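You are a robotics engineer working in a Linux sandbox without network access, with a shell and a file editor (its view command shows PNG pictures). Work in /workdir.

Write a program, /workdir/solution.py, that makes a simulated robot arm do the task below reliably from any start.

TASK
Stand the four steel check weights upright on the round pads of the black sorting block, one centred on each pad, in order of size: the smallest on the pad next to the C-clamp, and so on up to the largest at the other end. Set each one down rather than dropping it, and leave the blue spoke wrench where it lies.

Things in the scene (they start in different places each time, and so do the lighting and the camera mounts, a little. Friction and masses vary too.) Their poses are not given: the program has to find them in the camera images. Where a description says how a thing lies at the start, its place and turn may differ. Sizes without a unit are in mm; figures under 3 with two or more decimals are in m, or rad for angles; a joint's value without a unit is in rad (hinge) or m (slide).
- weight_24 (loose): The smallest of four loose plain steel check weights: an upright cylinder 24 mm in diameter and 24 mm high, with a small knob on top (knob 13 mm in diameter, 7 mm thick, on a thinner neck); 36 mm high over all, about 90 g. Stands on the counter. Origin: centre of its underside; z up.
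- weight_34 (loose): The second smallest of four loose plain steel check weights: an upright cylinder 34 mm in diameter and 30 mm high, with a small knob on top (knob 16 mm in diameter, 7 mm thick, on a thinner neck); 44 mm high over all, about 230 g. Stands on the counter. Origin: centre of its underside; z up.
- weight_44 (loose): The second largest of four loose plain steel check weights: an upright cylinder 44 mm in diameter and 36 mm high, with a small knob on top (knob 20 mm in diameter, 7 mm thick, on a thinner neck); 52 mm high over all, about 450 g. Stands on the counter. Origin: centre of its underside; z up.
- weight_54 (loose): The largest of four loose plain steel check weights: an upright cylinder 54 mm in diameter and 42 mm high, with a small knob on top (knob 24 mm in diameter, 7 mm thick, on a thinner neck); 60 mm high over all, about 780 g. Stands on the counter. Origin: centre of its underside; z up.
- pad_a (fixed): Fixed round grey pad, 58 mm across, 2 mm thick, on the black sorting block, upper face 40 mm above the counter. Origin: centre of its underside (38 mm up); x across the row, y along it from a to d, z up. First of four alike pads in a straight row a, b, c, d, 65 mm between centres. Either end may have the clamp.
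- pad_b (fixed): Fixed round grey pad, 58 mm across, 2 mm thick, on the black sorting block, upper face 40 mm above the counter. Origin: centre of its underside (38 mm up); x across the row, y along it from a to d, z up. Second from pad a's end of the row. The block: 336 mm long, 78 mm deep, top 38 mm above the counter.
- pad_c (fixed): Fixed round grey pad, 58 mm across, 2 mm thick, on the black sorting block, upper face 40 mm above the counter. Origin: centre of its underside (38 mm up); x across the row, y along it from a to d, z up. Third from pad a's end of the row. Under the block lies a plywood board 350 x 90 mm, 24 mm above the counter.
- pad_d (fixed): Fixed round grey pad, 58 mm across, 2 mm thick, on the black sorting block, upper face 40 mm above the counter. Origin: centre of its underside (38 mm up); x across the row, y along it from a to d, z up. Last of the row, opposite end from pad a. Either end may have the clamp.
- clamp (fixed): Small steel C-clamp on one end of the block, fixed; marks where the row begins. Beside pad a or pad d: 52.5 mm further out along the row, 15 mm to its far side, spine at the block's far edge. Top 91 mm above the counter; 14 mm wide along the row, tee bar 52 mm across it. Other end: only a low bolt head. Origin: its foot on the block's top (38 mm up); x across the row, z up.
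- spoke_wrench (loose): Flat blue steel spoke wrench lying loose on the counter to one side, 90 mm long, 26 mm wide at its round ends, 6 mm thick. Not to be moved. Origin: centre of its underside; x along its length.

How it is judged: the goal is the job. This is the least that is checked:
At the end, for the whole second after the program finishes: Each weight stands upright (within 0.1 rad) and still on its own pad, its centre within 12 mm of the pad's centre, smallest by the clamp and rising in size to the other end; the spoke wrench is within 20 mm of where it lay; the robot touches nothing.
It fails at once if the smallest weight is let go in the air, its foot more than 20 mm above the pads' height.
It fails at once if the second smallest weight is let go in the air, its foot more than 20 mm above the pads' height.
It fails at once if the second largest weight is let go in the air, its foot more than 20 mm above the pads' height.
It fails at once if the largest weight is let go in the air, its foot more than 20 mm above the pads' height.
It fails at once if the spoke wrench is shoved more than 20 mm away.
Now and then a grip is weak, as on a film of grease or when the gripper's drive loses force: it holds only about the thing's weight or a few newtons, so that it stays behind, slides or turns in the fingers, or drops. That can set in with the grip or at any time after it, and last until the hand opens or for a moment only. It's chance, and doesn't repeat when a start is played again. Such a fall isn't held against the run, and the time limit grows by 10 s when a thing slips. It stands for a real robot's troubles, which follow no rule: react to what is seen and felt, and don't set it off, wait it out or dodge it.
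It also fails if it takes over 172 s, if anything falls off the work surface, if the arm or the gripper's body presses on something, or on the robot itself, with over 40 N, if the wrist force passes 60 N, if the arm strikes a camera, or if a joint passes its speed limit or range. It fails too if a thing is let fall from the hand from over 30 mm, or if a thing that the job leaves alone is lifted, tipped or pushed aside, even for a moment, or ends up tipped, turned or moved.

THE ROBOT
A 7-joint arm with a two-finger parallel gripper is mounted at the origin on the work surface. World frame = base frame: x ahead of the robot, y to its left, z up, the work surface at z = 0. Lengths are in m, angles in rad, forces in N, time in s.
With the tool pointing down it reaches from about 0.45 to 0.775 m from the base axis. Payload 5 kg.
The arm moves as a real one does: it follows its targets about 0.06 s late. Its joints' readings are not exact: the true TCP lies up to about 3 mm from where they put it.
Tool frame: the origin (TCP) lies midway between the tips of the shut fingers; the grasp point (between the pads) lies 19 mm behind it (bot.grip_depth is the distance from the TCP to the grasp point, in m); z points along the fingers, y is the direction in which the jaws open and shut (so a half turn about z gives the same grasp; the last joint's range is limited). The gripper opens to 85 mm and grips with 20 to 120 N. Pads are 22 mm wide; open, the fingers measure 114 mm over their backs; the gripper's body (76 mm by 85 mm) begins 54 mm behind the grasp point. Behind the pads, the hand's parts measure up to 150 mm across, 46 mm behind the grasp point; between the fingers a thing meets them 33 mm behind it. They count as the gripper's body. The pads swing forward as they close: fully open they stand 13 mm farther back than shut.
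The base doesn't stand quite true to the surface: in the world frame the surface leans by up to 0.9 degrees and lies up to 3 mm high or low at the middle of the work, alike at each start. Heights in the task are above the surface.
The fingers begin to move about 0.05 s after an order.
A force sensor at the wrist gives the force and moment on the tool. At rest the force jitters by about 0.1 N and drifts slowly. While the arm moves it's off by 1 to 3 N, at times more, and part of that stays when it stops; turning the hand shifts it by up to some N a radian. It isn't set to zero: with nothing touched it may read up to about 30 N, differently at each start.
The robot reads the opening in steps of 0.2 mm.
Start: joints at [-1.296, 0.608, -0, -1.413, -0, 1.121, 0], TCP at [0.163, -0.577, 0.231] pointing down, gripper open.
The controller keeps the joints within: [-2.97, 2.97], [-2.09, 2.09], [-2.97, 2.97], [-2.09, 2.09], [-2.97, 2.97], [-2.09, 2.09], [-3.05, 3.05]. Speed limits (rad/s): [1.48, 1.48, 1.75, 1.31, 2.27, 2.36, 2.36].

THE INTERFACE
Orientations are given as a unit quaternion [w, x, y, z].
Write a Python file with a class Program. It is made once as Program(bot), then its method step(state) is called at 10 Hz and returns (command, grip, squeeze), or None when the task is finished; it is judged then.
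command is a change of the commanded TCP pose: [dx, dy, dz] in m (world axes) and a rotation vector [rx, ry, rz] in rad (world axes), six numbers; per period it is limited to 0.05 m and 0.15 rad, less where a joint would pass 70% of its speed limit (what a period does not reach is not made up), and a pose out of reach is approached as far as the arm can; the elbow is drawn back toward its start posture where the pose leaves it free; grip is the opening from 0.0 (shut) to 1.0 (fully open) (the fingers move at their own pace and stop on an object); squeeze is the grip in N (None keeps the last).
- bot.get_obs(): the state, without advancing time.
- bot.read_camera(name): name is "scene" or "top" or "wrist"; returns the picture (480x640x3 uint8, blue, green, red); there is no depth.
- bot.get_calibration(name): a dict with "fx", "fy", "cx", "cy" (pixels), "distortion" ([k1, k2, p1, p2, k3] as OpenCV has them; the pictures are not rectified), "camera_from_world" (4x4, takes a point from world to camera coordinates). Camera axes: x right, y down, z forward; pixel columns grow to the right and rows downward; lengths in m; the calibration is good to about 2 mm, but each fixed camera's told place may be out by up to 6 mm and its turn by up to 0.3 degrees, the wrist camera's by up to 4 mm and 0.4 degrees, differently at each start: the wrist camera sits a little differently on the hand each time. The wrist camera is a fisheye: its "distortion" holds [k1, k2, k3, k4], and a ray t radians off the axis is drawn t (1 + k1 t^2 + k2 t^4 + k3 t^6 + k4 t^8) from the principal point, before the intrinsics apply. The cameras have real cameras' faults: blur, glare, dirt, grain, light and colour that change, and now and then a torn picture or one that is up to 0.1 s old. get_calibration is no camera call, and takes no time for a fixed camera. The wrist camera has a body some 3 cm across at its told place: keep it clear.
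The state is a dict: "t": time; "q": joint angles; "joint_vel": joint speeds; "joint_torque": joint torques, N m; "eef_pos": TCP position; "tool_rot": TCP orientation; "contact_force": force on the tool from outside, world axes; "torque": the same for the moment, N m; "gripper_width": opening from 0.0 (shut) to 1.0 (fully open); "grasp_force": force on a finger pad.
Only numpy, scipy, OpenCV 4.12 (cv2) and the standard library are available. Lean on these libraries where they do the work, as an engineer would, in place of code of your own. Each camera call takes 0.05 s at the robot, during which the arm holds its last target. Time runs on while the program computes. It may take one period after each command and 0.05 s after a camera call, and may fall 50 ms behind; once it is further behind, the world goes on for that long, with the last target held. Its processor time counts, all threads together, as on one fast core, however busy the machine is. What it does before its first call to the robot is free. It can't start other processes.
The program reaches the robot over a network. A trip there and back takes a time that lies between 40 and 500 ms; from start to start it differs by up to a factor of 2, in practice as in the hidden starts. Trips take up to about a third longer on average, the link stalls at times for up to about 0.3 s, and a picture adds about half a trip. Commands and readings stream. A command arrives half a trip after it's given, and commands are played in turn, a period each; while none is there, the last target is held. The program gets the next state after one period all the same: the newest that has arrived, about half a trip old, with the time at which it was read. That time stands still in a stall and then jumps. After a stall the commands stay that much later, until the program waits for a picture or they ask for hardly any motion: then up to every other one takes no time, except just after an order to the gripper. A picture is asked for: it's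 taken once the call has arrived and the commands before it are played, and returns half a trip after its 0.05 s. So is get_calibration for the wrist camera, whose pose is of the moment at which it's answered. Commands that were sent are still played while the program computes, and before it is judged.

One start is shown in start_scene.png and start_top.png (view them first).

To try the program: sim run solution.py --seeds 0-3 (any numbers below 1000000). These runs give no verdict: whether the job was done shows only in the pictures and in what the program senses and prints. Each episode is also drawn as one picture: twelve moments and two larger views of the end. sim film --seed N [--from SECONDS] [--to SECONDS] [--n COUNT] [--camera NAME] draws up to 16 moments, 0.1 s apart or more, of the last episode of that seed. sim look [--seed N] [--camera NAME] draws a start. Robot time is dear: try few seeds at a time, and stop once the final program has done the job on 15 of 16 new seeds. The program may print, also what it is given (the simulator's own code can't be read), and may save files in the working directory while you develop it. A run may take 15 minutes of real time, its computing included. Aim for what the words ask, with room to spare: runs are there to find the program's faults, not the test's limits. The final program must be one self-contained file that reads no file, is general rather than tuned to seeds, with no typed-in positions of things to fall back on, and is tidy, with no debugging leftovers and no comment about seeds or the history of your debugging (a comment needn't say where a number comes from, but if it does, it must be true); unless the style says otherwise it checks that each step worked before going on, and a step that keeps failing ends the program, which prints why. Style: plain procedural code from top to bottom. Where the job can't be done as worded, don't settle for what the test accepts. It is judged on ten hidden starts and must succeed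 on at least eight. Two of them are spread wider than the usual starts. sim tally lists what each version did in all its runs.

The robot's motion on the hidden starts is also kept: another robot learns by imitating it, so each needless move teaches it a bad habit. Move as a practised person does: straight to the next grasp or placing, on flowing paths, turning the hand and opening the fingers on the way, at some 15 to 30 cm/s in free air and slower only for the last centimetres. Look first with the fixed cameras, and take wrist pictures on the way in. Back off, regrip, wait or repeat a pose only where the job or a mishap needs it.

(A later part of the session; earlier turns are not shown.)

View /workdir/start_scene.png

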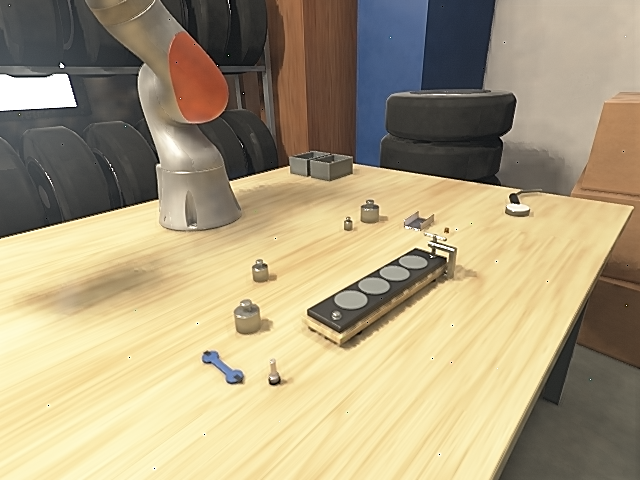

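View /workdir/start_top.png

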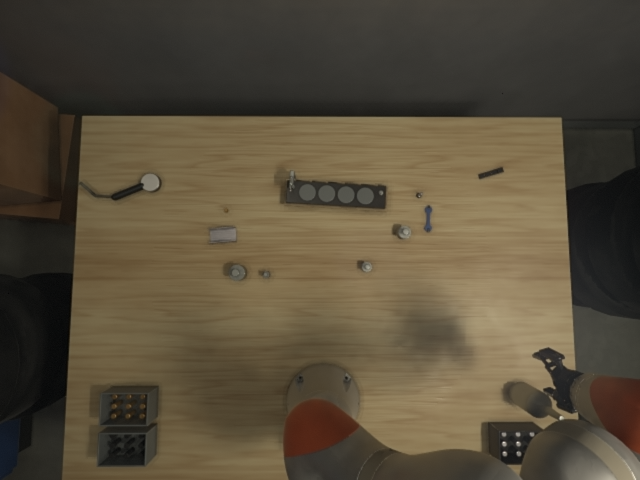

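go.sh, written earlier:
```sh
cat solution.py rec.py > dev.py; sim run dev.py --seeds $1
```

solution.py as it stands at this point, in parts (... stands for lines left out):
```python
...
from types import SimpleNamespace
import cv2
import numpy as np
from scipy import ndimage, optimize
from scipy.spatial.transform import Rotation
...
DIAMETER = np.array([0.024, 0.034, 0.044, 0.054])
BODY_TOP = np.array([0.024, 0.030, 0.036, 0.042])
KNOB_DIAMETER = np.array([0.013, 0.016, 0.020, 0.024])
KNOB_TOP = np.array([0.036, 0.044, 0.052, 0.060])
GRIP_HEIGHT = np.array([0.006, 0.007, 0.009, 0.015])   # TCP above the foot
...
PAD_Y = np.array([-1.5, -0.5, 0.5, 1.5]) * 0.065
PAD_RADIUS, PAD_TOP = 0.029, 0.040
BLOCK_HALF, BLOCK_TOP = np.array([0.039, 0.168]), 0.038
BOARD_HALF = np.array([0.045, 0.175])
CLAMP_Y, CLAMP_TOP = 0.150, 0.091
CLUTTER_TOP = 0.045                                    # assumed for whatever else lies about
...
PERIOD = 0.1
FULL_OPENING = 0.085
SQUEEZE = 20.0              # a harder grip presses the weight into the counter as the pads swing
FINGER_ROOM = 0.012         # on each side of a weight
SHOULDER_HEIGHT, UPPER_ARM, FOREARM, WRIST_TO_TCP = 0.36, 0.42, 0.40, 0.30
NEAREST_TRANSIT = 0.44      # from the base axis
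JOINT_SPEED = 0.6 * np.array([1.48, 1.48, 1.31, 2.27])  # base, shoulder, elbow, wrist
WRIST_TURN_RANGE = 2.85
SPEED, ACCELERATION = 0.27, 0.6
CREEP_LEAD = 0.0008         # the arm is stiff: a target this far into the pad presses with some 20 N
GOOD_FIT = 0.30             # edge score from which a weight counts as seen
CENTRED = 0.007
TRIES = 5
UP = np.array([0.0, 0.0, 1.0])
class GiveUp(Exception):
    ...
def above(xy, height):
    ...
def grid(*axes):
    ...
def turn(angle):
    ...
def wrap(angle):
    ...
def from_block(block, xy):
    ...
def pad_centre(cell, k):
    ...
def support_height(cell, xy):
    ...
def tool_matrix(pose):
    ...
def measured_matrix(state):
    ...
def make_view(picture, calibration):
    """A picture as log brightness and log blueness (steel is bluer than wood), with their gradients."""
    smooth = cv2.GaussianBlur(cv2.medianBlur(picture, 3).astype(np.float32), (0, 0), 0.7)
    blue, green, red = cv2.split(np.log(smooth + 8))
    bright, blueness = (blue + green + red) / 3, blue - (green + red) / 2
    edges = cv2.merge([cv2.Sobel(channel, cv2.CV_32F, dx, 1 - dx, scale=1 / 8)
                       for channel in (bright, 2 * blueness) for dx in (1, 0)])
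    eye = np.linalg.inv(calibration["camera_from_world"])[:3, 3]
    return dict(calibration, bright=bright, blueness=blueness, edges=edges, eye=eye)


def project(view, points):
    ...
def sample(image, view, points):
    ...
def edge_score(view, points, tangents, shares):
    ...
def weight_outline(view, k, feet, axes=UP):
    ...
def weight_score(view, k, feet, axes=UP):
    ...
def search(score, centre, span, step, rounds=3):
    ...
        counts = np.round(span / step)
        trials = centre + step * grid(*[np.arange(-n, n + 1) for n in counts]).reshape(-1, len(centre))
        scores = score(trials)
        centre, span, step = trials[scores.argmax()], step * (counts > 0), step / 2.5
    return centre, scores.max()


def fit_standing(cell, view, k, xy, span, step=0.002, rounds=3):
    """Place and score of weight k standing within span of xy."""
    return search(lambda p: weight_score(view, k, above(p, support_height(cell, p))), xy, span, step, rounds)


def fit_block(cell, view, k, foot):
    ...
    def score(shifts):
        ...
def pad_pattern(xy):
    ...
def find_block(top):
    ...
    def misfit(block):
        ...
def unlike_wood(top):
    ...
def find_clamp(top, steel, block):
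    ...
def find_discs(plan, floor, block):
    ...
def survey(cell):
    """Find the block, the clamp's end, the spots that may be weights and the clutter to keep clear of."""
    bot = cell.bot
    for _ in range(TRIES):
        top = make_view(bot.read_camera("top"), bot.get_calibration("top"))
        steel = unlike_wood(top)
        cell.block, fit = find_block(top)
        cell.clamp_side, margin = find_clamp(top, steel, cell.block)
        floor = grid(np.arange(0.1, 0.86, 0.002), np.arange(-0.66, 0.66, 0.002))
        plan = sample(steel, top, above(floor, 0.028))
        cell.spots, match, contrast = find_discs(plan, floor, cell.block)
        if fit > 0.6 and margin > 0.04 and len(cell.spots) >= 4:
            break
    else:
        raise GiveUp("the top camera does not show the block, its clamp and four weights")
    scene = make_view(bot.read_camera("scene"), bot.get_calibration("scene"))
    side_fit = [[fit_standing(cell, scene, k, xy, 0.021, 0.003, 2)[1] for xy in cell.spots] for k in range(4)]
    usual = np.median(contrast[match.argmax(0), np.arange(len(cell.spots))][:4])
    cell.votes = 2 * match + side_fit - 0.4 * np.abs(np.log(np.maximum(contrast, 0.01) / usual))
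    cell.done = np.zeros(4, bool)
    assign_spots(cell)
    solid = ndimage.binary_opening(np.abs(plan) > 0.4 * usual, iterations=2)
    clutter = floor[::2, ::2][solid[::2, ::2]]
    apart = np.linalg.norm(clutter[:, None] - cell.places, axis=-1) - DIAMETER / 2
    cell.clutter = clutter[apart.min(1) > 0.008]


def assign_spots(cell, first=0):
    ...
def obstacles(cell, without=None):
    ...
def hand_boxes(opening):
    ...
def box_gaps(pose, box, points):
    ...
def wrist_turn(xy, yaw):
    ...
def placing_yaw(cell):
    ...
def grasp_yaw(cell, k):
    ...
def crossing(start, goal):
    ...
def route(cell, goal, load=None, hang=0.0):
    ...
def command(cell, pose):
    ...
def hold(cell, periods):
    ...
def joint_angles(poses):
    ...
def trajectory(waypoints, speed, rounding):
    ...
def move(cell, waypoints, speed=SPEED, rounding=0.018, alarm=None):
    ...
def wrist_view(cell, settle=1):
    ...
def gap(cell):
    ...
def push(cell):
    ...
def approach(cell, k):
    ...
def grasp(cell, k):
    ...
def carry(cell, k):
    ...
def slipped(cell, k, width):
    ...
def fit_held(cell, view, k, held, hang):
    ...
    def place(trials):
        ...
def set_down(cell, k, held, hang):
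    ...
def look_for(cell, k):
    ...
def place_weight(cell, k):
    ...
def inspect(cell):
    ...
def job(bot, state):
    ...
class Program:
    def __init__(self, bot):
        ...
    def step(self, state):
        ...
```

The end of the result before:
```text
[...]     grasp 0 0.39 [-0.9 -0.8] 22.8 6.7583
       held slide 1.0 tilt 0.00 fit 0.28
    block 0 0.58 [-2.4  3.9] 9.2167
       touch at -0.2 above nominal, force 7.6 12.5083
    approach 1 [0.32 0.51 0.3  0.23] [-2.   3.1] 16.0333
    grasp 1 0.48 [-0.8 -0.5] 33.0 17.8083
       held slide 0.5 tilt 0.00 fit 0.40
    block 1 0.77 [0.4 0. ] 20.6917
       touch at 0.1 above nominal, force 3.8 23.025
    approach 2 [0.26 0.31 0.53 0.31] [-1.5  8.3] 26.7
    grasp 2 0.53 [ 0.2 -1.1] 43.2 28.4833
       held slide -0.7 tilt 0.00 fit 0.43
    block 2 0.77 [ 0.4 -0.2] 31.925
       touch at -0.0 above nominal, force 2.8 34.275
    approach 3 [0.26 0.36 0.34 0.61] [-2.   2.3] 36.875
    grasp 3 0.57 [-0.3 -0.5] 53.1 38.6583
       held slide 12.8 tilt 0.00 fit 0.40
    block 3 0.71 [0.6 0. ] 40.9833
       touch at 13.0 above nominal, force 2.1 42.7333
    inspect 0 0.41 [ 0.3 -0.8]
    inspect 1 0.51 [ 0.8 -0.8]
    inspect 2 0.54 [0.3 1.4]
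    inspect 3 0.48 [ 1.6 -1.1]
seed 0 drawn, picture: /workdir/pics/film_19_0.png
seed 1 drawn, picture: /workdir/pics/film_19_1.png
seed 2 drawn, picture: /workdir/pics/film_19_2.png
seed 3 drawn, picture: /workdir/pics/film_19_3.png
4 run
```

```bash
cd /workdir; cat > lg.py <<'E'
import pickle,sys,numpy as np
log,pics,cal=pickle.load(open('data/r_%s.pkl'%sys.argv[1],'rb'))
for st,r in log:
    if float(sys.argv[2])<=st['t']<=float(sys.argv[3]):
        print('%.2f'%st['t'],(st['eef_pos']*1e3).round(1),'w %.1f gf %.1f'%(st['gripper_width']*85,st['grasp_force']),st['contact_force'].round(1),None if r is None else ((np.array(r[0][:3])*1e3).round(1),round(r[1]*85)))
E
python3 lg.py 2259 36.8 45
```

View /workdir/pics/film_19_3.png

```text
36.92 [452.   98.   84.7] w 78.1 gf 0.0 [ 4.1 -0.1  0.4] (array([-0.5,  0.6, -5. ]), 78)
36.95 [452.   98.   84.7] w 78.1 gf 0.0 [ 4.2 -0.2  0.2] (array([-0.8,  0.9, -9.8]), 78)
37.18 [452.   98.   84.7] w 78.1 gf 0.0 [ 4.2 -0.2  0.5] (array([ -0.5,   0.6, -12.4]), 78)
37.24 [452.   98.   84.7] w 78.1 gf 0.0 [ 4.2 -0.   0.4] (array([ -0.1,   0.1, -12.9]), 78)
37.33 [452.   98.   84.7] w 78.1 gf 0.0 [ 4.2 -0.4  0.9] (array([ -0. ,   0. , -12.5]), 78)
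37.48 [451.8  98.3  82. ] w 78.1 gf 0.0 [ 5.2 -0.6  1.2] (array([ 0. ,  0. , -9.8]), 78)
37.58 [451.3  99.   75.6] w 78.1 gf 0.0 [ 4.3 -0.1  1.4] (array([ 0. ,  0. , -5.1]), 78)
37.62 [450.9  99.5  70.8] w 78.1 gf 0.0 [ 4.4 -0.2  1. ] (array([ 0. ,  0. , -1.3]), 78)
37.77 [450.1 100.3  52.5] w 78.1 gf 0.0 [4.1 0.4 1.2] (array([0., 0., 0.]), 0)
37.83 [450.1 100.3  45. ] w 78.1 gf 0.0 [ 4.3 -0.5  0.3] (array([0., 0., 0.]), 0)
37.93 [450.  100.3  32.5] w 78.1 gf 0.0 [ 4.4  0.8 -1.1] (array([0., 0., 0.]), 0)
38.07 [449.9 100.3  20.1] w 78.1 gf 0.0 [ 4.8 -0.1 -0.3] (array([ 0. , -0. ,  1.4]), 0)
38.74 [450.  100.3  14.8] w 53.1 gf 21.4 [ 2.5 -1.   6.3] (array([0. , 0. , 5.6]), 0)
38.82 [450.  100.3  14.8] w 53.1 gf 21.4 [ 2.7 -0.9  6.5] (array([ 0. ,  0. , 11.2]), 0)
38.94 [450.  100.3  14.8] w 53.1 gf 21.4 [ 2.5 -1.   6.4] (array([ 0.1,  0. , 16.7]), 0)
39.07 [450.  100.3  14.8] w 53.1 gf 21.4 [ 2.7 -1.   6.3] (array([ 0.9,  0.2, 19.4]), 0)
39.15 [449.9 100.3  15.4] w 53.1 gf 22.2 [ 4.6 -0.5 -5.7] (array([ 4. ,  1.1, 15.4]), 0)
39.25 [449.8 100.3  17.2] w 52.9 gf 22.2 [ 4.7  0.6 -6.6] (array([9.9, 2.7, 7.9]), 0)
39.40 [449.7 100.3  29.3] w 52.5 gf 27.3 [  3.2  -0.1 -11. ] (array([16. ,  4.4,  2.4]), 0)
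39.51 [449.7 100.2  45.8] w 52.5 gf 27.3 [ 4.4 -0.2 -9.6] (array([19.6,  5.3,  0.3]), 0)
39.61 [450.5 100.5  64.6] w 52.5 gf 27.4 [ 2.4 -0.2 -6.5] (array([20.3,  5.5, -0. ]), 0)
39.70 [453.6 101.2  79.7] w 52.5 gf 27.4 [ 2.  -0.5 -7.1] (array([18.1,  4.9, -0.4]), 0)
39.77 [458.5 102.5  87.2] w 52.5 gf 27.4 [ 2.3 -0.5 -7.3] (array([13.6,  3.7, -1.8]), 0)
39.91 [477.4 107.7  94.1] w 52.5 gf 27.4 [ 1.6  0.1 -7.6] (array([ 8.7,  2.4, -3.3]), 0)
40.00 [494.5 112.4  94.8] w 52.5 gf 27.4 [ 3.6  0.2 -7.5] (array([ 4.1,  1.1, -2.6]), 0)
40.08 [511.2 117.   94.8] w 52.5 gf 27.4 [ 4.4 -0.2 -9.4] (array([ 1. ,  0.3, -0.7]), 0)
40.17 [528.9 121.8  94.6] w 52.5 gf 27.4 [ 3.8 -1.7 -8.3] (array([0., 0., 0.]), 0)
40.29 [547.3 126.9  93.2] w 52.5 gf 27.4 [ 4.8  0.9 -8.7] (array([ 0.2,  0. , -1.2]), 0)
41.02 [565.9 132.   85.9] w 52.5 gf 27.4 [ 3.8  0.  -8. ] (array([ 0.5,  0. , -4.2]), 0)
41.10 [565.9 132.   85.9] w 52.5 gf 27.4 [ 4.  -0.  -8.2] (array([ 0.4,  0. , -5.9]), 0)
41.26 [565.9 132.   85.9] w 52.5 gf 27.4 [ 3.8 -0.1 -8.4] (array([ 0.1,  0. , -4.2]), 0)
41.33 [565.9 132.   85.9] w 52.5 gf 27.4 [ 3.9  0.1 -8.2] (array([ 0. ,  0. , -1.2]), 0)
41.46 [566.1 132.   84.8] w 52.5 gf 27.4 [ 3.5 -0.4 -6.5] (array([0., 0., 0.]), 0)
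41.58 [566.6 132.   80.7] w 52.5 gf 27.4 [ 4.3  0.4 -6.6] (array([0., 0., 0.]), 0)
41.67 [567.  132.   75.5] w 52.5 gf 27.4 [ 3.7 -0.4 -9.9] (array([0., 0., 0.]), 0)
41.75 [567.1 132.   72. ] w 52.5 gf 27.4 [ 4.3 -0.6 -8.5] (array([0., 0., 0.]), 0)
41.85 [567.  132.   69.6] w 52.5 gf 27.4 [ 4.2 -0.4 -8.3] (array([ 0. ,  0. , -0.3]), 0)
41.98 [567.1 132.   69.2] w 52.5 gf 27.4 [ 4.2 -0.2 -7.9] (array([ 0. ,  0. , -0.3]), 0)
42.08 [567.1 132.   69.2] w 52.5 gf 27.4 [ 4.1 -0.4 -7.8] (array([ 0. ,  0. , -0.3]), 0)
42.17 [567.1 132.   69.2] w 52.5 gf 27.4 [ 4.1 -0.3 -8. ] (array([ 0. ,  0. , -0.2]), 0)
42.27 [567.1 132.   69.2] w 52.5 gf 27.4 [ 3.8 -0.2 -7.9] (array([ 0.,  0., -0.]), 0)
42.36 [567.1 132.   69. ] w 52.5 gf 27.4 [ 4.1 -0.1 -8.1] (array([ 0. ,  0. , -0.2]), 0)
42.47 [567.1 132.   68.7] w 52.5 gf 27.4 [ 4.1 -0.1 -8.3] (array([ 0. ,  0. , -0.3]), 0)
42.58 [567.1 132.   68.4] w 52.5 gf 27.4 [ 4.4  0.1 -8.2] (array([ 0. ,  0. , -0.3]), 0)
42.68 [567.1 132.   68.3] w 52.5 gf 27.4 [ 4.2  0.1 -7.7] (array([ 0. ,  0. , -0.2]), 0)
42.73 [567.2 132.   68.2] w 52.5 gf 27.6 [ 4.  -0.8 -6. ] (array([0. , 0. , 0.7]), 78)
42.88 [567.2 131.9  68.1] w 52.5 gf 27.8 [ 3.2 -1.1 -2.9] (array([0., 0., 0.]), 78)
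42.95 [567.2 131.9  68.1] w 52.5 gf 28.2 [ 1.8 -1.4  1.3] (array([0., 0., 0.]), 78)
43.08 [567.2 131.9  68. ] w 52.5 gf 29.1 [-1.5 -2.1 11.9] (array([0. , 0. , 1.5]), 78)
43.18 [567.3 131.9  67.9] w 52.5 gf 29.7 [-3.2 -2.4 18.9] (array([0. , 0. , 5.9]), 78)
43.27 [567.2 132.   67.9] w 54.8 gf 0.0 [ 3.7  0.  -0.4] (array([ 0. ,  0. , 11.7]), 78)
43.36 [567.4 132.1  68.2] w 66.5 gf 0.0 [ 4.1 -0.2  0.7] (array([ 0. ,  0. , 16.9]), 78)
43.48 [567.4 132.   68.2] w 77.9 gf 0.0 [4.  0.  0.5] (array([ 0. ,  0. , 16.9]), 78)
43.58 [567.4 132.   68.7] w 78.1 gf 0.0 [ 4.3 -0.2  0.5] (array([ 0. ,  0. , 11.7]), 78)
43.67 [567.3 132.   70.9] w 78.1 gf 0.0 [ 4.4 -0.9 -1. ] (array([0. , 0. , 5.9]), 78)
43.77 [567.2 132.   78.8] w 78.1 gf 0.0 [ 3.8 -0.5 -0.9] (array([0. , 0. , 1.5]), 78)
43.87 [567.3 132.   90.7] w 78.1 gf 0.0 [ 4.   0.  -1.2] (array([0., 0., 0.]), 78)
43.96 [567.4 132.1 106.1] w 78.1 gf 0.0 [ 3.8 -1.   0.2] None
```

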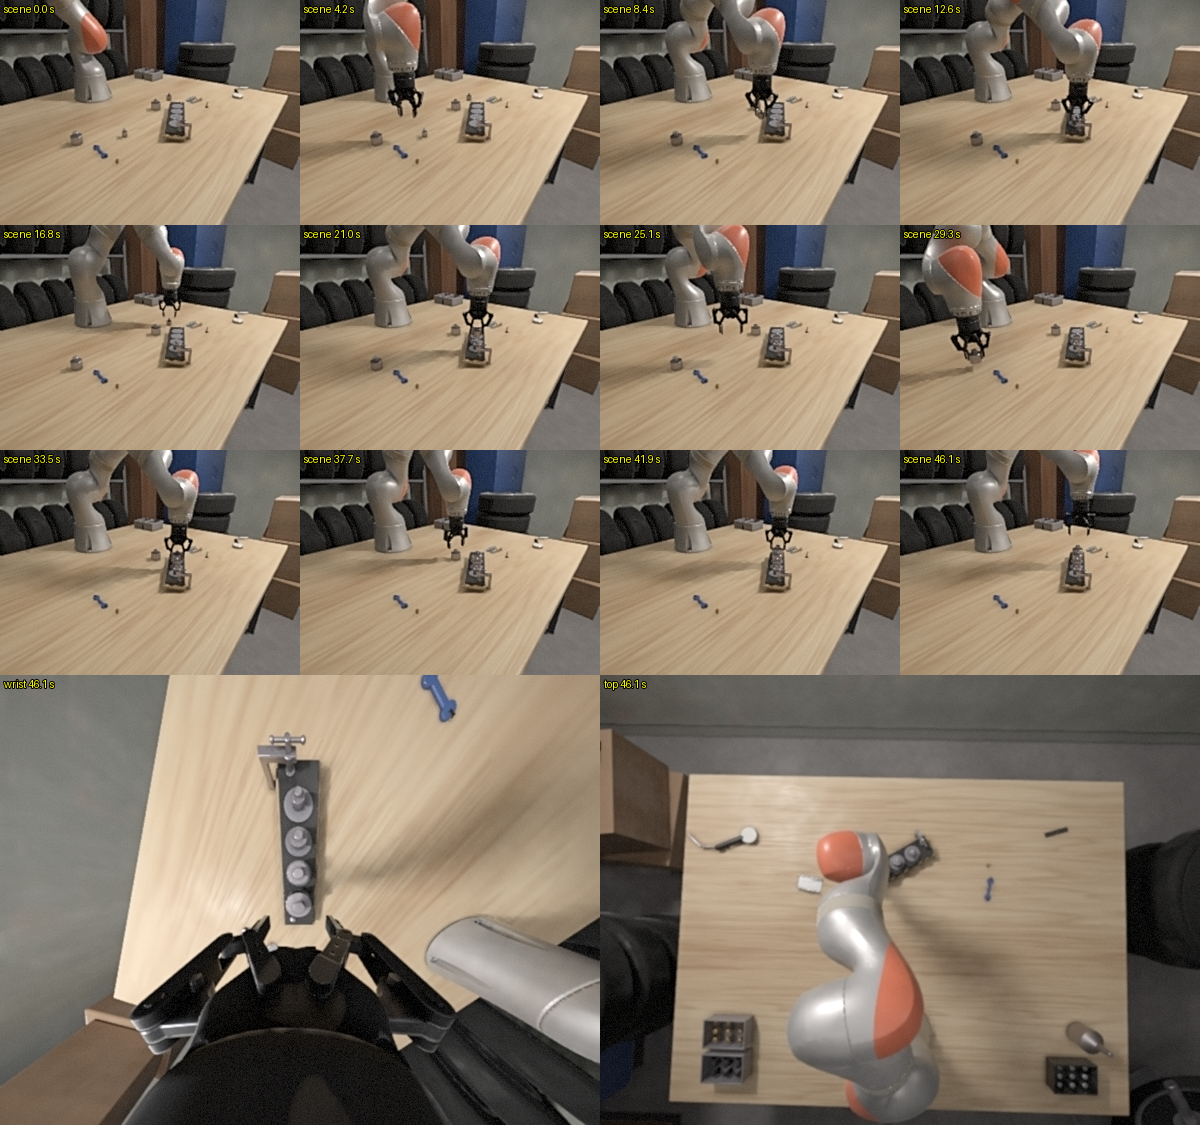

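```bash
cd /workdir; sh go.sh 4-11 > o.txt; cat > sm.py <<'E'
import sys,re
out=''
for l in open(sys.argv[1]):
    l=l.strip(); w=l.split()
    if not w or l.startswith('printed') or 'drawn' in l: continue
    if w[0]=='approach': out+='\n  A'+l[9:l.rindex(']')+1]
    elif w[0]=='grasp': out+=' G'+l[7:l.rindex(']')+1]
    elif w[0]=='held': out+=' S %s/%s/%s'%(w[2],w[4],w[6])
    elif w[0]=='block': out+=' B'+l[7:l.rindex(']')+1]
    elif w[0]=='touch': out+=' T %s t=%.0f'%(w[2],float(w[-1]))
    elif w[0]=='inspect': out+=('\n  I' if w[1]=='0' else '')+l[9:]
    elif w[0]=='peaks': out+=' '+l[l.index('{'):]
    elif w[0]=='ID': out+=' '+l
    else: out+='\n'+l
print(re.sub(' +',' ',out))
E
python3 sm.py o.txt
```

```text

seed 4: ran (44.78 s, 0.22 s of it while the program computed) {'wrist_N': 18.74, 'joint_speed': 0.59} ID 6391
 A0 [0.53 0.27 0.21 0.17] [ 3.2 -2. ] G 0.34 [-0.5 -0.8] S 0.2/0.00/0.27 B 0.59 [5.1 0.9] T -0.2 t=12
 A1 [0.38 0.55 0.34 0.2 ] [ 4.5 -2.8] G 0.40 [ 0. -1.1] S 1.9/0.00/0.36 B 0.71 [ 0. -0.2] T 3.5 t=20
 A2 [0.31 0.35 0.57 0.29] [ 1.1 -2.5] G 0.43 [-0.2 -1.1] S 0.9/0.00/0.36 B 0.71 [-0.4 0. ] T -0.1 t=30
 A3 [0.34 0.33 0.43 0.59] [ 2. -4.] G 0.42 [-1.3 -1. ] S 0.9/0.00/0.41 B 0.73 [-0.2 0.2] T 0.1 t=41
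 I 0.40 [2.5 2.8] 0.49 [1.5 0.9] 0.57 [ 0.3 -0.9] 0.61 [-0.8 -1.2]
seed 5: ran (45.94 s, 0.22 s of it while the program computed) {'wrist_N': 20.25, 'joint_speed': 0.59} ID 9392
 A0 [0.44 0.23 0.23 0.15] [-1.5 -3.5] G 0.41 [-0.6 -1.9] S 0.7/0.00/0.31 B 0.59 [-0.4 -2.1] T -0.3 t=12
 A1 [0.29 0.51 0.32 0.26] [-2.9 -2.5] G 0.45 [ 1.2 -2.5] S 5.3/0.00/0.32 B 0.74 [-0.6 0.2] T 4.4 t=24
 A2 [0.23 0.3 0.51 0.26] [-2.5 0.5] G 0.47 [ 0.4 -2.2] S 1.1/0.00/0.33 B 0.73 [ 0.2 -0.2] T -0.0 t=33
 A3 [0.25 0.26 0.31 0.51] [-4.5 -1.7] G 0.44 [ 2.8 -2.3] S 0.3/0.00/0.28 B 0.72 [-0.2 0.6] T 0.4 t=43
 I 0.46 [1.2 0.3] 0.53 [0. 0.3] 0.47 [-2.2 -0.8] 0.50 [0.8 1.7]
seed 6: ran (42.4 s, 0.2 s of it while the program computed) {'wrist_N': 25.01, 'joint_speed': 0.51} ID 5362
 A0 [0.47 0.26 0.18 0.15] [0.3 4.3] G 0.50 [-1. -1.5] S 0.4/0.00/0.26 B 0.51 [3.6 1.7] T -0.2 t=11
 A1 [0.29 0.45 0.27 0.2 ] [3.1 1.5] G 0.43 [-0.5 -1.7] S 1.1/0.00/0.24 B 0.57 [ 0. -0.6] T 0.3 t=21
 A2 [0.29 0.29 0.49 0.25] [0.5 4.5] G 0.44 [ 1.2 -1.4] S -0.2/0.00/0.25 B 0.55 [-0.4 0. ] T 0.1 t=31
 A3 [0.22 0.26 0.29 0.51] [3.7 1.7] G 0.42 [-0.5 -2. ] S -0.9/0.00/0.40 B 0.54 [0. 0.9] T -0.1 t=39
 I 0.36 [0. 2.8] 0.51 [-0.3 1.2] 0.50 [-1.2 -0.5] 0.39 [-0.5 1.7]
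seed 7: ran (44.33 s, 0.19 s of it while the program computed) {'wrist_N': 18.88, 'joint_speed': 0.58} ID 5041
 A0 [0.55 0.27 0.2 0.13] [2. 2.5] G 0.26 [-0.2 -0.4] S -1.0/0.00/0.21 B 0.64 [0.9 2.1] T -0.4 t=11
 A1 [0.39 0.56 0.3 0.23] [2. 1.5] G 0.45 [1.4 0.8] S -0.1/0.00/0.37 B 0.73 [-0.2 -0.4] T -0.3 t=20
 A2 [0.3 0.38 0.54 0.35] [-0.3 0. ] G 0.45 [-0.2 0.4] S 2.7/0.00/0.45 B 0.74 [ 0.2 -0.2] T 0.2 t=31
 A3 [0.33 0.32 0.33 0.59] [-0.5 5.5] G 0.53 [-0.4 -0.4] S -0.1/0.00/0.50 B 0.73 [0. 0.2] T -0.2 t=41
 I 0.34 [-1.7 0.3] 0.47 [-0.5 -0.8] 0.56 [0.5 1.7] 0.55 [-0.3 0.8]
seed 8: ran (45.29 s, 0.19 s of it while the program computed) {'wrist_N': 15.12, 'joint_speed': 0.58} ID 2325
 A0 [0.44 0.23 0.23 0.17] [-2. 2.3] G 0.47 [-0.2 0.8] S 1.4/0.00/0.38 B 0.58 [-2.1 2.8] T -0.3 t=13
 A1 [0.32 0.48 0.3 0.21] [-1.5 0.7] G 0.47 [0.6 1. ] S 0.1/0.00/0.31 B 0.76 [ 0.2 -0.2] T 0.0 t=22
 A2 [0.26 0.27 0.5 0.26] [-1.7 4. ] G 0.50 [-1.5 1.2] S -0.5/0.00/0.35 B 0.77 [0.2 0. ] T -0.2 t=32
 A3 [0.25 0.24 0.3 0.51] [-2.7 -2.8] G 0.55 [0.2 0.8] S 0.1/0.00/0.48 B 0.76 [ 0. -0.2] T 0.3 t=42
 I 0.44 [-0.3 2.3] 0.57 [0. 0.5] 0.59 [-0.5 1.3] 0.56 [-0.8 0.3]
seed 9: ran (40.26 s, 0.28 s of it while the program computed) {'wrist_N': 20.33, 'joint_speed': 0.59} ID 5943
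 A0 [0.44 0.26 0.25 0.18] [-9.7 -2.3] G 0.43 [-0.3 -2.5] S 0.6/0.00/0.52 B 0.59 [-9. -1.1] T -0.3 t=11
 A1 [0.3 0.48 0.26 0.26] [-8. -1.2] G 0.51 [ 0.2 -2. ] S -0.1/0.00/0.51 B 0.72 [ 0.2 -0.6] T -0.2 t=19
 A2 [0.25 0.29 0.47 0.26] [-11.7 -1.4] G 0.48 [ 1.4 -3. ] S 0.7/0.00/0.50 B 0.69 [ 0. -0.6] T 0.3 t=28
 A3 [0.19 0.24 0.31 0.53] [-8.8 0.3] G 0.49 [ 0. -1.9] S -2.1/0.00/0.48 B 0.65 [0. 0.4] T 0.2 t=37
 I 0.42 [ 1.2 -1.5] 0.39 [ 0.3 -2. ] 0.50 [ 0.3 -0.5] 0.48 [0.3 0. ]
seed 10: ran (48.52 s, 0.23 s of it while the program computed) {'wrist_N': 19.16, 'joint_speed': 0.6} ID 0780
 A0 [0.48 0.22 0.2 0.13] [2.3 3.2] G 0.37 [-0.3 2.1] S 3.0/0.00/0.25 B 0.60 [2.6 3.9] T -0.2 t=13
 A1 [0.33 0.49 0.22 0.2 ] [1.7 1.7] G 0.39 [0.7 2. ] S -0.1/0.00/0.34 B 0.78 [ 0.2 -0.2] T -0.1 t=23
 A2 [0.33 0.4 0.53 0.29] [4.3 3.7] G 0.43 [-0.7 1.7] S 1.5/0.00/0.42 B 0.76 [-0.2 0.2] T -0.1 t=36
 A3 [0.28 0.28 0.36 0.5 ] [0.8 2.5] G 0.51 [0.7 1.8] S 1.7/0.00/0.49 B 0.77 [-0.4 0. ] T -0.2 t=45
 I 0.44 [1.7 1.5] 0.55 [0.8 0.8] 0.56 [-1.1 -0.3] 0.55 [-0.6 -1.1]
seed 11: ran (43.18 s, 0.23 s of it while the program computed) {'wrist_N': 17.22, 'joint_speed': 0.6} ID 9651
 A0 [0.55 0.24 0.19 0.12] [6.8 4.8] G 0.34 [ 0.1 -2.6] S -1.4/0.00/0.25 B 0.60 [5.4 4.9] T -0.0 t=11
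 A1 [0.39 0.54 0.31 0.22] [5.2 4.5] G 0.47 [ 0.9 -2.7] S 0.1/0.00/0.40 B 0.70 [ 0. -0.2] T 0.1 t=21
 A2 [0.34 0.32 0.56 0.29] [-2.9 -2. ] G 0.45 [ 0.6 -2. ] S 0.3/0.00/0.38 B 0.67 [ 0. -0.2] T -0.2 t=30
 A3 [0.33 0.31 0.33 0.52] [ 2.8 -0.5] G 0.42 [ 0.4 -4. ] S -0.3/0.00/0.42 B 0.70 [0.2 0.2] T 0.4 t=40
 I 0.37 [0.5 2.8] 0.55 [0.5 1.5] 0.59 [-0.2 0.2] 0.55 [1.2 0. ]
8 run
```

```bash
cd /workdir; python3 lg.py 6391 14.5 21 | cut -d'(' -f1; echo; python3 lg.py 9392 17 24.6| cut -d'(' -f1
cat > t5.py <<'E'
import pickle,glob,numpy as np
for f in sorted(glob.glob('data/r_*')):
    log,pics,cal=pickle.load(open(f,'rb')); s=f[7:11]+' '; seg=[]
    for st,r in log:
        if r is not None and r[1]==0 and st['grasp_force']>3: seg.append((st['gripper_width']*85,st['grasp_force']))
        elif seg:
            a=np.array(seg);s+='| %.1f>%.1f %.1f>%.1f min%.1f '%(a[1,0],a[-4,0],a[1,1],a[-4,1],a[:,1].min());seg=[]
    print(s)
E
python3 t5.py
```

```text
14.91 [ 448.  -198.    68.4] w 58.0 gf 0.0 [-10.3  -0.7  -3. ] 
14.97 [ 448.  -198.    68.4] w 58.0 gf 0.0 [-10.3  -0.6  -2.8] 
15.15 [ 448.  -198.    68.4] w 58.0 gf 0.0 [-10.5  -0.6  -2.8] 
15.25 [ 448.1 -198.    68.2] w 58.0 gf 0.0 [-10.3  -0.6  -2.5] 
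15.35 [ 448.3 -198.2   66.9] w 58.0 gf 0.0 [-10.5  -1.   -1.1] 
15.44 [ 449.3 -198.8   62.8] w 58.0 gf 0.0 [-9.9 -0.8 -4.2] 
15.54 [ 449.9 -199.2   59.7] w 58.0 gf 0.0 [-10.6  -1.2  -0.4] 
15.64 [ 451.6 -200.2   49.3] w 58.0 gf 0.0 [-10.   -1.2  -1.8] 
15.73 [ 452.4 -200.8   37.2] w 58.0 gf 0.0 [-10.   -1.6  -3.2] 
15.80 [ 452.5 -200.8   28.2] w 58.0 gf 0.0 [-10.7  -0.3  -3.3] 
15.88 [ 452.4 -200.8   18.4] w 58.0 gf 0.0 [-10.   -1.5  -2.6] 
16.71 [ 452.5 -200.8    6.5] w 33.0 gf 21.5 [-11.9  -0.4   3.3] 
16.78 [ 452.5 -200.8    6.5] w 33.0 gf 21.5 [-11.9  -0.5   3.3] 
16.89 [ 452.5 -200.8    6.5] w 33.0 gf 21.5 [-12.   -0.6   3.2] 
16.98 [ 452.5 -200.8    6.6] w 33.0 gf 21.1 [-11.2  -0.9  -1.2] 
17.08 [ 452.4 -200.8    7.7] w 33.0 gf 20.7 [-10.1  -0.6  -6.5] 
17.21 [ 452.3 -200.7   14.6] w 33.0 gf 20.7 [-10.3  -0.7  -6.7] 
17.30 [ 452.3 -200.7   25.4] w 33.0 gf 20.7 [-11.2   0.1  -7.7] 
17.38 [ 452.4 -200.7   39.4] w 33.0 gf 20.7 [-11.3  -0.4   1.8] 
17.52 [ 452.3 -200.5   49.9] w 33.0 gf 20.7 [-11.4   0.3  -9.4] 
17.61 [ 453.4 -200.1   68.4] w 33.0 gf 20.7 [-10.3  -1.4  -4.2] 
17.71 [ 457.7 -197.6   85.2] w 33.0 gf 20.7 [-11.2  -1.4  -3.4] 
17.78 [ 464.2 -193.1   92.9] w 33.0 gf 20.7 [-12.6  -2.3  -1.9] 
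17.92 [ 485.  -179.2   97.6] w 33.0 gf 20.7 [-11.8  -1.   -5.2] 
17.98 [ 498.5 -170.    98. ] w 33.0 gf 20.7 [-11.2  -1.   -5.5] 
18.08 [ 520.4 -155.1   98. ] w 33.0 gf 20.7 [-9.1 -1.7 -4.9] 
18.12 [ 529.8 -148.8   98. ] w 33.0 gf 20.7 [-9.8 -0.7 -4.6] 
18.31 [ 570.6 -121.2   98. ] w 33.0 gf 20.7 [-11.2  -1.7  -6.9] 
18.41 [ 592.7 -106.2   97.9] w 33.0 gf 20.7 [-11.8  -1.3  -4.2] 
18.48 [608.6 -95.4  97.7] w 33.0 gf 20.7 [-9.1  0.8 -4.7] 
18.58 [626.7 -83.1  96.1] w 33.0 gf 20.7 [-9.1  1.2 -3.9] 
19.37 [646.7 -69.6  74.3] w 33.0 gf 20.7 [-10.3  -0.8  -5.1] 
19.46 [646.7 -69.6  74.3] w 33.0 gf 20.7 [-10.6  -0.6  -5.2] 
19.55 [646.7 -69.6  74.3] w 33.0 gf 20.7 [-10.5  -0.7  -5.2] 
19.63 [646.7 -69.6  74.2] w 33.0 gf 20.7 [-10.3  -1.   -5. ] 
19.75 [646.8 -69.6  73.5] w 33.0 gf 20.7 [-10.7  -0.7  -5. ] 
19.85 [647.1 -69.8  70.4] w 33.0 gf 20.7 [-10.9  -1.3  -5.1] 
19.97 [647.6 -69.9  63.8] w 32.9 gf 21.7 [-10.5  -0.7  -5.2] 
20.07 [647.8 -70.   57.5] w 32.9 gf 21.7 [-10.1  -1.   -5.3] 
20.17 [647.7 -70.   52.8] w 32.9 gf 21.7 [-9.6 -0.5 -5.2] 
20.27 [647.7 -70.1  50.9] w 33.0 gf 23.0 [-14.9  -2.3   8.7] 
20.38 [647.7 -70.1  50.9] w 33.0 gf 22.7 [-15.4  -1.4   6.2] 
20.48 [647.7 -70.1  50.9] w 33.0 gf 22.7 [-15.2  -1.1   6. ] 
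20.56 [647.7 -70.1  50.9] w 33.0 gf 22.7 [-15.3  -1.2   6.1] 
20.68 [647.7 -70.1  50.9] w 33.0 gf 22.7 [-15.4  -1.4   5.7] 
20.77 [647.8 -70.   50.9] w 42.4 gf 0.0 [-10.4  -0.7  -2.9] 
20.88 [647.9 -70.   50.9] w 56.9 gf 0.0 [-10.5  -0.7  -2.8] 
20.98 [647.9 -70.   50.9] w 58.0 gf 0.0 [-10.7  -0.9  -3. ] 

17.06 [413.  325.4   7.7] w 58.0 gf 0.0 [  2.3 -10.9  -2.7] 
17.74 [413.2 325.5   6.9] w 33.0 gf 21.2 [  1.6 -11.4   3.2] 
17.83 [413.2 325.5   6.9] w 33.0 gf 21.2 [  1.7 -11.3   3.3] 
17.94 [413.2 325.5   6.9] w 33.0 gf 21.2 [  1.5 -11.4   3.3] 
18.04 [413.1 325.5   6.9] w 33.0 gf 20.7 [  2.6 -10.6  -3.9] 
18.14 [413.  325.4   8.4] w 33.0 gf 19.6 [  2.2 -10.9  -5.1] 
18.23 [413.  325.4  13.5] w 32.9 gf 22.3 [  1.8 -10.9  -6.8] 
18.32 [413.  325.4  23.5] w 32.9 gf 22.3 [ 2.  -9.8 -6.2] 
18.40 [413.  325.3  35.4] w 32.9 gf 22.3 [  2.2 -10.9  -3.8] 
18.54 [414.1 323.3  61.6] w 32.9 gf 22.3 [ 2.4 -8.8 -2.6] 
18.62 [416.4 318.4  73.2] w 32.9 gf 22.3 [  1.5 -11.7   0. ] 
18.73 [422.1 305.7  80.6] w 32.9 gf 22.3 [ 1.3 -9.1 -2.3] 
18.82 [429.2 290.   82.5] w 32.9 gf 22.3 [ 2.8 -9.3 -4. ] 
18.92 [439.4 267.2  83. ] w 32.9 gf 22.3 [ 1.7 -9.8 -4.1] 
19.02 [450.3 242.8  83. ] w 32.9 gf 22.3 [ 2.5 -9.1 -4.2] 
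19.14 [464. 212.  83.] w 32.9 gf 22.3 [  1.8 -10.3  -4. ] 
19.21 [471.3 195.7  83. ] w 32.9 gf 22.3 [  3.  -10.6  -4.3] 
19.30 [481.4 173.2  83. ] w 32.9 gf 22.3 [  3.3 -10.7  -3.9] 
19.43 [495.1 142.6  83. ] w 32.9 gf 22.3 [  2.8 -11.   -3.2] 
19.51 [503.3 124.2  83. ] w 32.9 gf 22.3 [  2.2 -10.4  -5.1] 
19.61 [514.3  99.6  83. ] w 32.9 gf 22.3 [ 2.9 -9.4 -4.2] 
19.71 [525.3  75.1  83. ] w 32.9 gf 22.3 [ 2.4 -9.1 -4.5] 
19.82 [538.1  46.5  83. ] w 32.9 gf 22.3 [  3.1 -10.   -3.9] 
19.93 [549.1  22.   83. ] w 32.9 gf 22.3 [  3.1 -10.5  -4.1] 
20.02 [560.1  -2.6  82.9] w 32.9 gf 22.3 [  2.3 -10.4  -2.8] 
20.05 [562.8  -8.7  82.9] w 32.9 gf 22.3 [  1.3 -11.   -3.6] 
20.15 [573.8 -33.2  82.9] w 32.9 gf 22.3 [  1.7 -11.3  -4.2] 
20.33 [592.8 -75.8  82.7] w 32.9 gf 22.3 [  3.6 -11.2  -4.4] 
20.43 [600.6 -93.6  81.4] w 32.9 gf 22.3 [  2.9 -11.   -4. ] 
21.17 [ 609.9 -114.4   74.1] w 32.9 gf 22.3 [  2.4 -10.8  -3.6] 
21.27 [ 609.9 -114.4   74.1] w 32.9 gf 22.3 [  2.4 -10.8  -3.6] 
21.36 [ 610.  -114.4   74.1] w 32.9 gf 22.3 [  2.3 -10.7  -3.6] 
21.44 [ 610.  -114.4   74. ] w 32.9 gf 22.3 [  2.5 -11.   -3.2] 
21.53 [ 610.1 -114.3   73.3] w 32.9 gf 22.3 [  2.5 -10.7  -4.1] 
21.63 [ 610.5 -114.3   71.8] w 32.9 gf 22.3 [  2.6 -10.9  -3.1] 
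21.68 [ 610.8 -114.2   70.3] w 32.9 gf 22.3 [  2.2 -10.5  -2.9] 
21.85 [ 611.9 -113.9   61.1] w 32.9 gf 22.3 [  3.  -10.5  -3.9] 
21.97 [ 612.  -113.9   55.9] w 32.9 gf 22.3 [  2.8 -11.1  -4.1] 
22.04 [ 612.  -113.9   54.4] w 32.9 gf 22.3 [  2.7 -11.   -4. ] 
22.14 [ 612.  -113.9   53.8] w 32.9 gf 22.3 [  2.4 -10.6  -3.8] 
22.26 [ 612.1 -113.9   53.9] w 32.9 gf 22.3 [  2.5 -10.6  -3.8] 
22.35 [ 612.1 -113.9   53.9] w 32.9 gf 22.3 [  2.7 -10.5  -3.9] 
22.45 [ 612.1 -113.9   53.9] w 32.9 gf 22.3 [  2.5 -10.5  -3.9] 
22.55 [ 612.1 -113.9   53.8] w 32.9 gf 22.3 [  2.4 -10.7  -3.9] 
22.66 [ 612.1 -113.9   53.4] w 32.9 gf 22.3 [  2.4 -10.5  -3.9] 
22.73 [ 612.1 -113.9   53.2] w 32.9 gf 22.3 [  2.5 -10.6  -3.7] 
22.85 [ 612.1 -113.9   53. ] w 32.9 gf 22.3 [  2.4 -10.4  -3.8] 
22.96 [ 612.1 -113.9   53. ] w 32.9 gf 22.3 [  2.3 -10.4  -3.9] 
23.02 [ 612.1 -113.9   53. ] w 32.9 gf 22.3 [  2.5 -10.4  -3.9] 
23.15 [ 612.1 -113.9   52.7] w 32.9 gf 22.3 [  2.3 -10.6  -4. ] 
23.26 [ 612.1 -113.9   52.4] w 32.9 gf 22.3 [  2.2 -10.5  -3.9] 
23.36 [ 612.1 -113.9   52.2] w 32.9 gf 22.3 [  2.4 -10.6  -3.6] 
23.46 [ 612.1 -113.9   52.1] w 32.9 gf 22.3 [  2.2 -10.5  -3.6] 
23.52 [ 612.1 -113.9   52.1] w 32.9 gf 22.3 [  2.3 -10.5  -3.6] 
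23.66 [ 612.1 -113.9   52. ] w 32.9 gf 22.3 [  2.3 -10.6  -3.9] 
23.70 [ 612.1 -113.9   51.9] w 32.9 gf 22.3 [  2.1 -10.9  -3.9] 
23.80 [ 612.1 -113.9   51.6] w 32.9 gf 22.6 [  1.6 -10.7  -0.6] 
23.97 [ 612.1 -113.9   51.5] w 32.9 gf 23.1 [ -0.5 -10.4   5.1] 
24.06 [ 612.1 -113.9   51.5] w 32.9 gf 23.1 [ -0.5 -10.3   4.9] 
24.16 [ 612.1 -113.9   51.5] w 32.9 gf 23.4 [ -1.7 -10.3   8.2] 
24.26 [ 612.1 -113.9   51.4] w 32.9 gf 23.7 [ -2.6 -10.   11.4] 
24.32 [ 612.1 -113.9   51.5] w 34.2 gf 0.0 [  2.6 -10.9  -2.4] 
24.44 [ 612.2 -113.9   51.6] w 52.1 gf 0.0 [  2.1 -10.8  -2. ] 
24.55 [ 612.2 -113.9   51.6] w 58.0 gf 0.0 [  2.2 -10.8  -1.9] 
0780 | 22.8>22.8 22.3>21.8 min21.8 | 33.0>33.0 22.1>21.3 min21.3 | 43.2>43.0 21.4>21.2 min21.1 | 53.2>53.1 19.6>23.2 min19.6 
2259 | 22.8>22.8 22.0>21.6 min21.6 | 33.0>33.0 21.6>20.8 min20.8 | 43.2>43.0 20.3>21.0 min20.3 | 53.1>52.5 21.4>27.4 min21.4 
2325 | 22.8>22.8 22.1>21.7 min21.7 | 33.0>33.0 21.5>20.8 min20.8 | 43.2>43.0 20.1>21.1 min20.1 | 53.1>53.1 20.5>22.6 min20.5 
2608 | 22.8>22.8 22.2>21.5 min21.5 | 33.0>33.0 21.8>21.0 min21.0 | 43.2>43.0 20.5>21.1 min20.5 | 53.1>53.1 20.2>22.5 min20.2 
3545 | 22.8>22.8 22.3>21.8 min21.8 | 33.0>33.0 21.9>21.6 min21.5 | 43.2>43.0 20.6>21.3 min20.6 | 53.1>53.1 20.0>22.5 min20.0 
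5041 | 22.8>22.8 21.9>21.7 min21.7 | 33.0>33.0 21.5>20.6 min20.6 | 43.2>43.0 21.3>21.1 min21.0 | 53.1>53.1 20.1>22.8 min20.1 
5362 | 22.8>22.8 22.1>21.6 min21.6 | 33.0>33.0 22.0>21.5 min21.5 | 43.2>43.0 20.9>21.1 min20.8 | 53.2>53.1 19.5>22.6 min19.5 
5943 | 22.8>22.8 22.0>21.4 min21.4 | 33.0>33.0 21.5>20.7 min20.7 | 43.2>43.0 21.0>21.1 min20.9 | 53.1>53.1 20.0>22.9 min20.0 
6391 | 22.8>22.8 22.1>21.6 min21.6 | 33.0>33.0 21.5>20.7 min20.7 | 43.2>43.0 21.0>21.3 min20.2 | 53.1>53.1 20.7>22.7 min20.7 
7173 | 22.8>22.8 22.3>21.9 min21.9 | 33.0>33.0 21.8>21.2 min21.2 | 43.2>43.0 20.8>21.2 min20.8 | 53.1>53.1 19.5>22.6 min19.5 
9392 | 22.8>22.8 22.1>21.5 min21.5 | 33.0>32.9 21.2>22.3 min19.6 | 43.2>43.0 20.7>21.3 min20.7 | 53.1>53.1 19.9>22.8 min19.9 
9651 | 22.8>22.8 22.1>21.6 min21.6 | 33.0>33.0 21.7>21.1 min21.1 | 43.2>43.0 20.7>21.0 min20.7 | 53.1>53.1 19.9>22.9 min19.8
```

```bash
cd /workdir; cat > t6.py <<'E'
import pickle,glob,numpy as np,sys
import solution as S
from solution import *
np.set_printoptions(precision=1,suppress=True,linewidth=200)
def load():
    out=[]
    for f in sorted(glob.glob('data/r_*')):
        log,pics,cal=pickle.load(open(f,'rb'));X=cal['wrist']['camera_from_world']@measured_matrix(log[0][0])
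        t0=measured_matrix(log[0][0]);p0=np.r_[t0[:3,3],np.arctan2(t0[1,0],t0[0,0])]
        W=[]
        for n,im,st,i in pics:
            if n!='wrist':continue
            pose=p0+sum(np.array(r[0])[[0,1,2,5]] for _,r in log[:i])
            W.append((im,pose,dict(cal['wrist'],camera_from_world=X@np.linalg.inv(tool_matrix(pose)))))
        if len(W)==13:
            for k in range(4): out.append((f[7:11],k,W[3*k:3*k+3],W[12]))
    return out
TRUE={('2259',3):13,('9392',1):4.6}
if __name__=='__main__':
  D=load();ims=[]
  for id,k,W,_ in D:
    if (id,k) in [('2608',1),('2608',3),('5041',2),('0780',0),('5943',3),('9392',3),('9651',0),('2259',3),('5362',1)]:
        ims.append(np.vstack([cv2.resize((255*(w[0][215:335,275:365]/255.)**.6).astype(np.uint8),None,fx=2.4,fy=2.4,interpolation=cv2.INTER_CUBIC) for w in W[1:]]))
  cv2.imwrite('pics/m.png',np.hstack(ims))
E
python3 t6.py
```

View /workdir/pics/m.png

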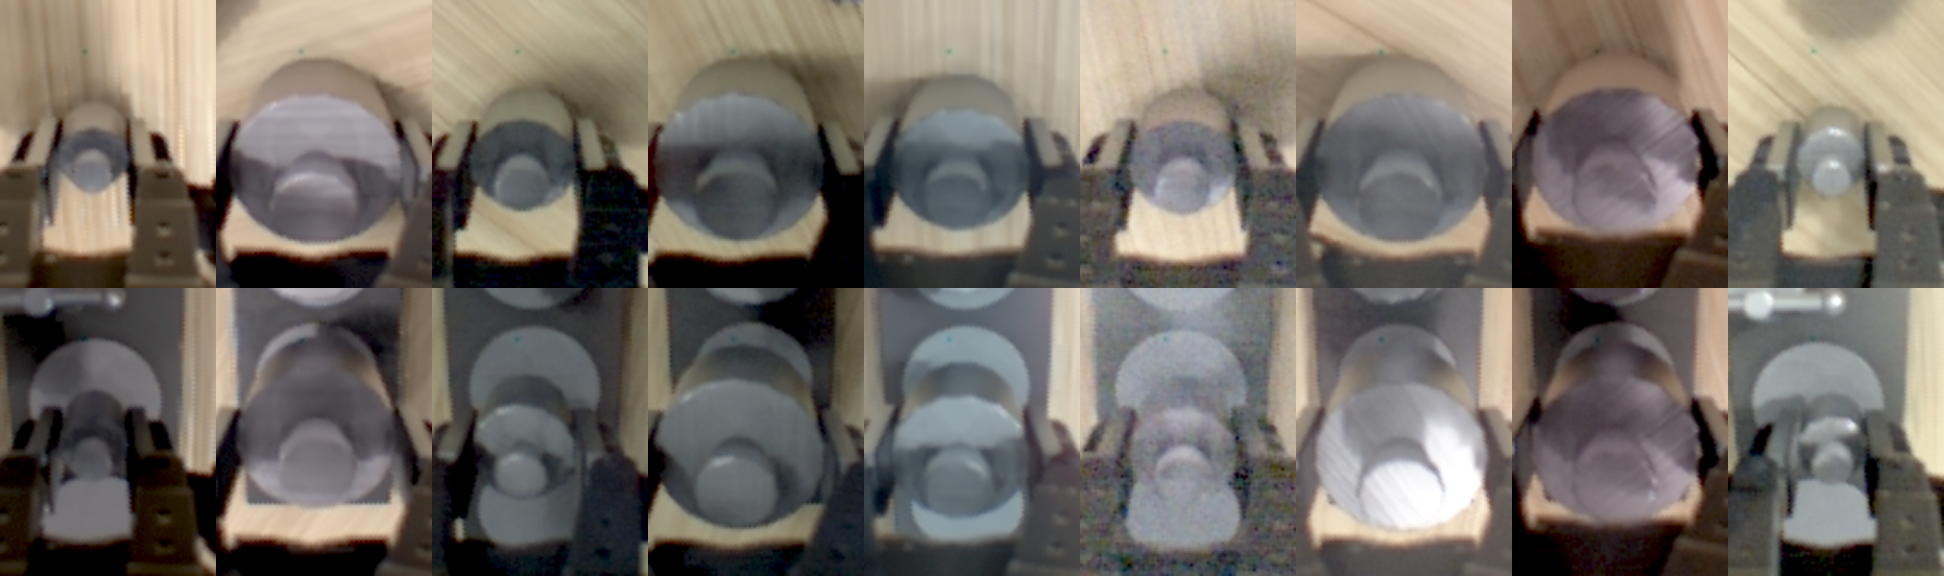

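```bash
cd /workdir; cat > t7.py <<'E'
from t6 import *
import io,contextlib,re
D=load();src=open('solution.py').read()
def ev(name,*reps):
    s=src
    for a,b in reps:
        assert a in s,a; s=s.replace(a,b)
    M={};exec(s,M);E=[];A=[];F=[];I=[];J=[]
    for id,k,W,Z in D:
        V=[M['make_view'](w[0],w[2]) for w in W+[Z]]
        c=SimpleNamespace(block=np.array([9,9,0.]),pose=W[2][1])
        r=[M['fit_standing'](c,V[0],j,W[1][1][:2],.02) for j in range(4)]
        A.append(r[k][1]);F.append(max(r[j][1] for j in range(4) if j!=k)/r[k][1])
        xy,_=M['fit_standing'](c,V[1],k,W[1][1][:2],.007,.001)
        held=(np.linalg.inv(tool_matrix(W[1][1]))@np.r_[above(xy,0),1])[:3]
        with contextlib.redirect_stdout(io.StringIO()): foot,_=M['fit_held'](c,V[2],k,held,BODY_TOP[k])
        E.append((W[2][1][2]-foot[2]-held[2])*1e3-TRUE.get((id,k),0))
    E=np.array(E);print(name,'mean %.2f sd %.2f min %.1f max %.1f'%(E.mean(),E.std(),E.min(),E.max()),'A min %.2f ratio max %.2f mean %.2f'%(min(A),max(F),np.mean(F)))
dense=[('body, 28','body, 56'),('0.0, 20','0.0, 40'),('[k]), 16','[k]), 32')]
nomed=('cv2.medianBlur(picture, 3)','picture')
ev('base');ev('dense',*dense);ev('nomed',nomed,*dense)
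ev('eps.015',nomed,*dense,('+ 0.03)','+ 0.015)'));ev('eps.06',nomed,*dense,('+ 0.03)','+ 0.06)'))
ev('blur1.1',nomed,*dense,('(0, 0), 0.7','(0, 0), 1.1'))
ev('blur1.1 e15',nomed,*dense,('(0, 0), 0.7','(0, 0), 1.1'),('+ 0.03)','+ 0.015)'))
E
python3 t7.py
```

```text
base mean 0.49 sd 1.25 min -3.6 max 3.9 A min 0.39 ratio max 0.80 mean 0.61
dense mean 0.53 sd 1.34 min -3.6 max 3.9 A min 0.40 ratio max 0.77 mean 0.60
nomed mean 0.52 sd 1.61 min -3.6 max 6.3 A min 0.41 ratio max 0.76 mean 0.60
eps.015 mean 0.64 sd 1.71 min -3.6 max 6.5 A min 0.47 ratio max 0.78 mean 0.64
eps.06 mean 0.45 sd 1.32 min -3.5 max 5.2 A min 0.33 ratio max 0.73 mean 0.57
blur1.1 mean 0.51 sd 1.71 min -3.3 max 6.3 A min 0.38 ratio max 0.78 mean 0.62
blur1.1 e15 mean 0.57 sd 1.84 min -3.6 max 6.1 A min 0.44 ratio max 0.80 mean 0.65
```

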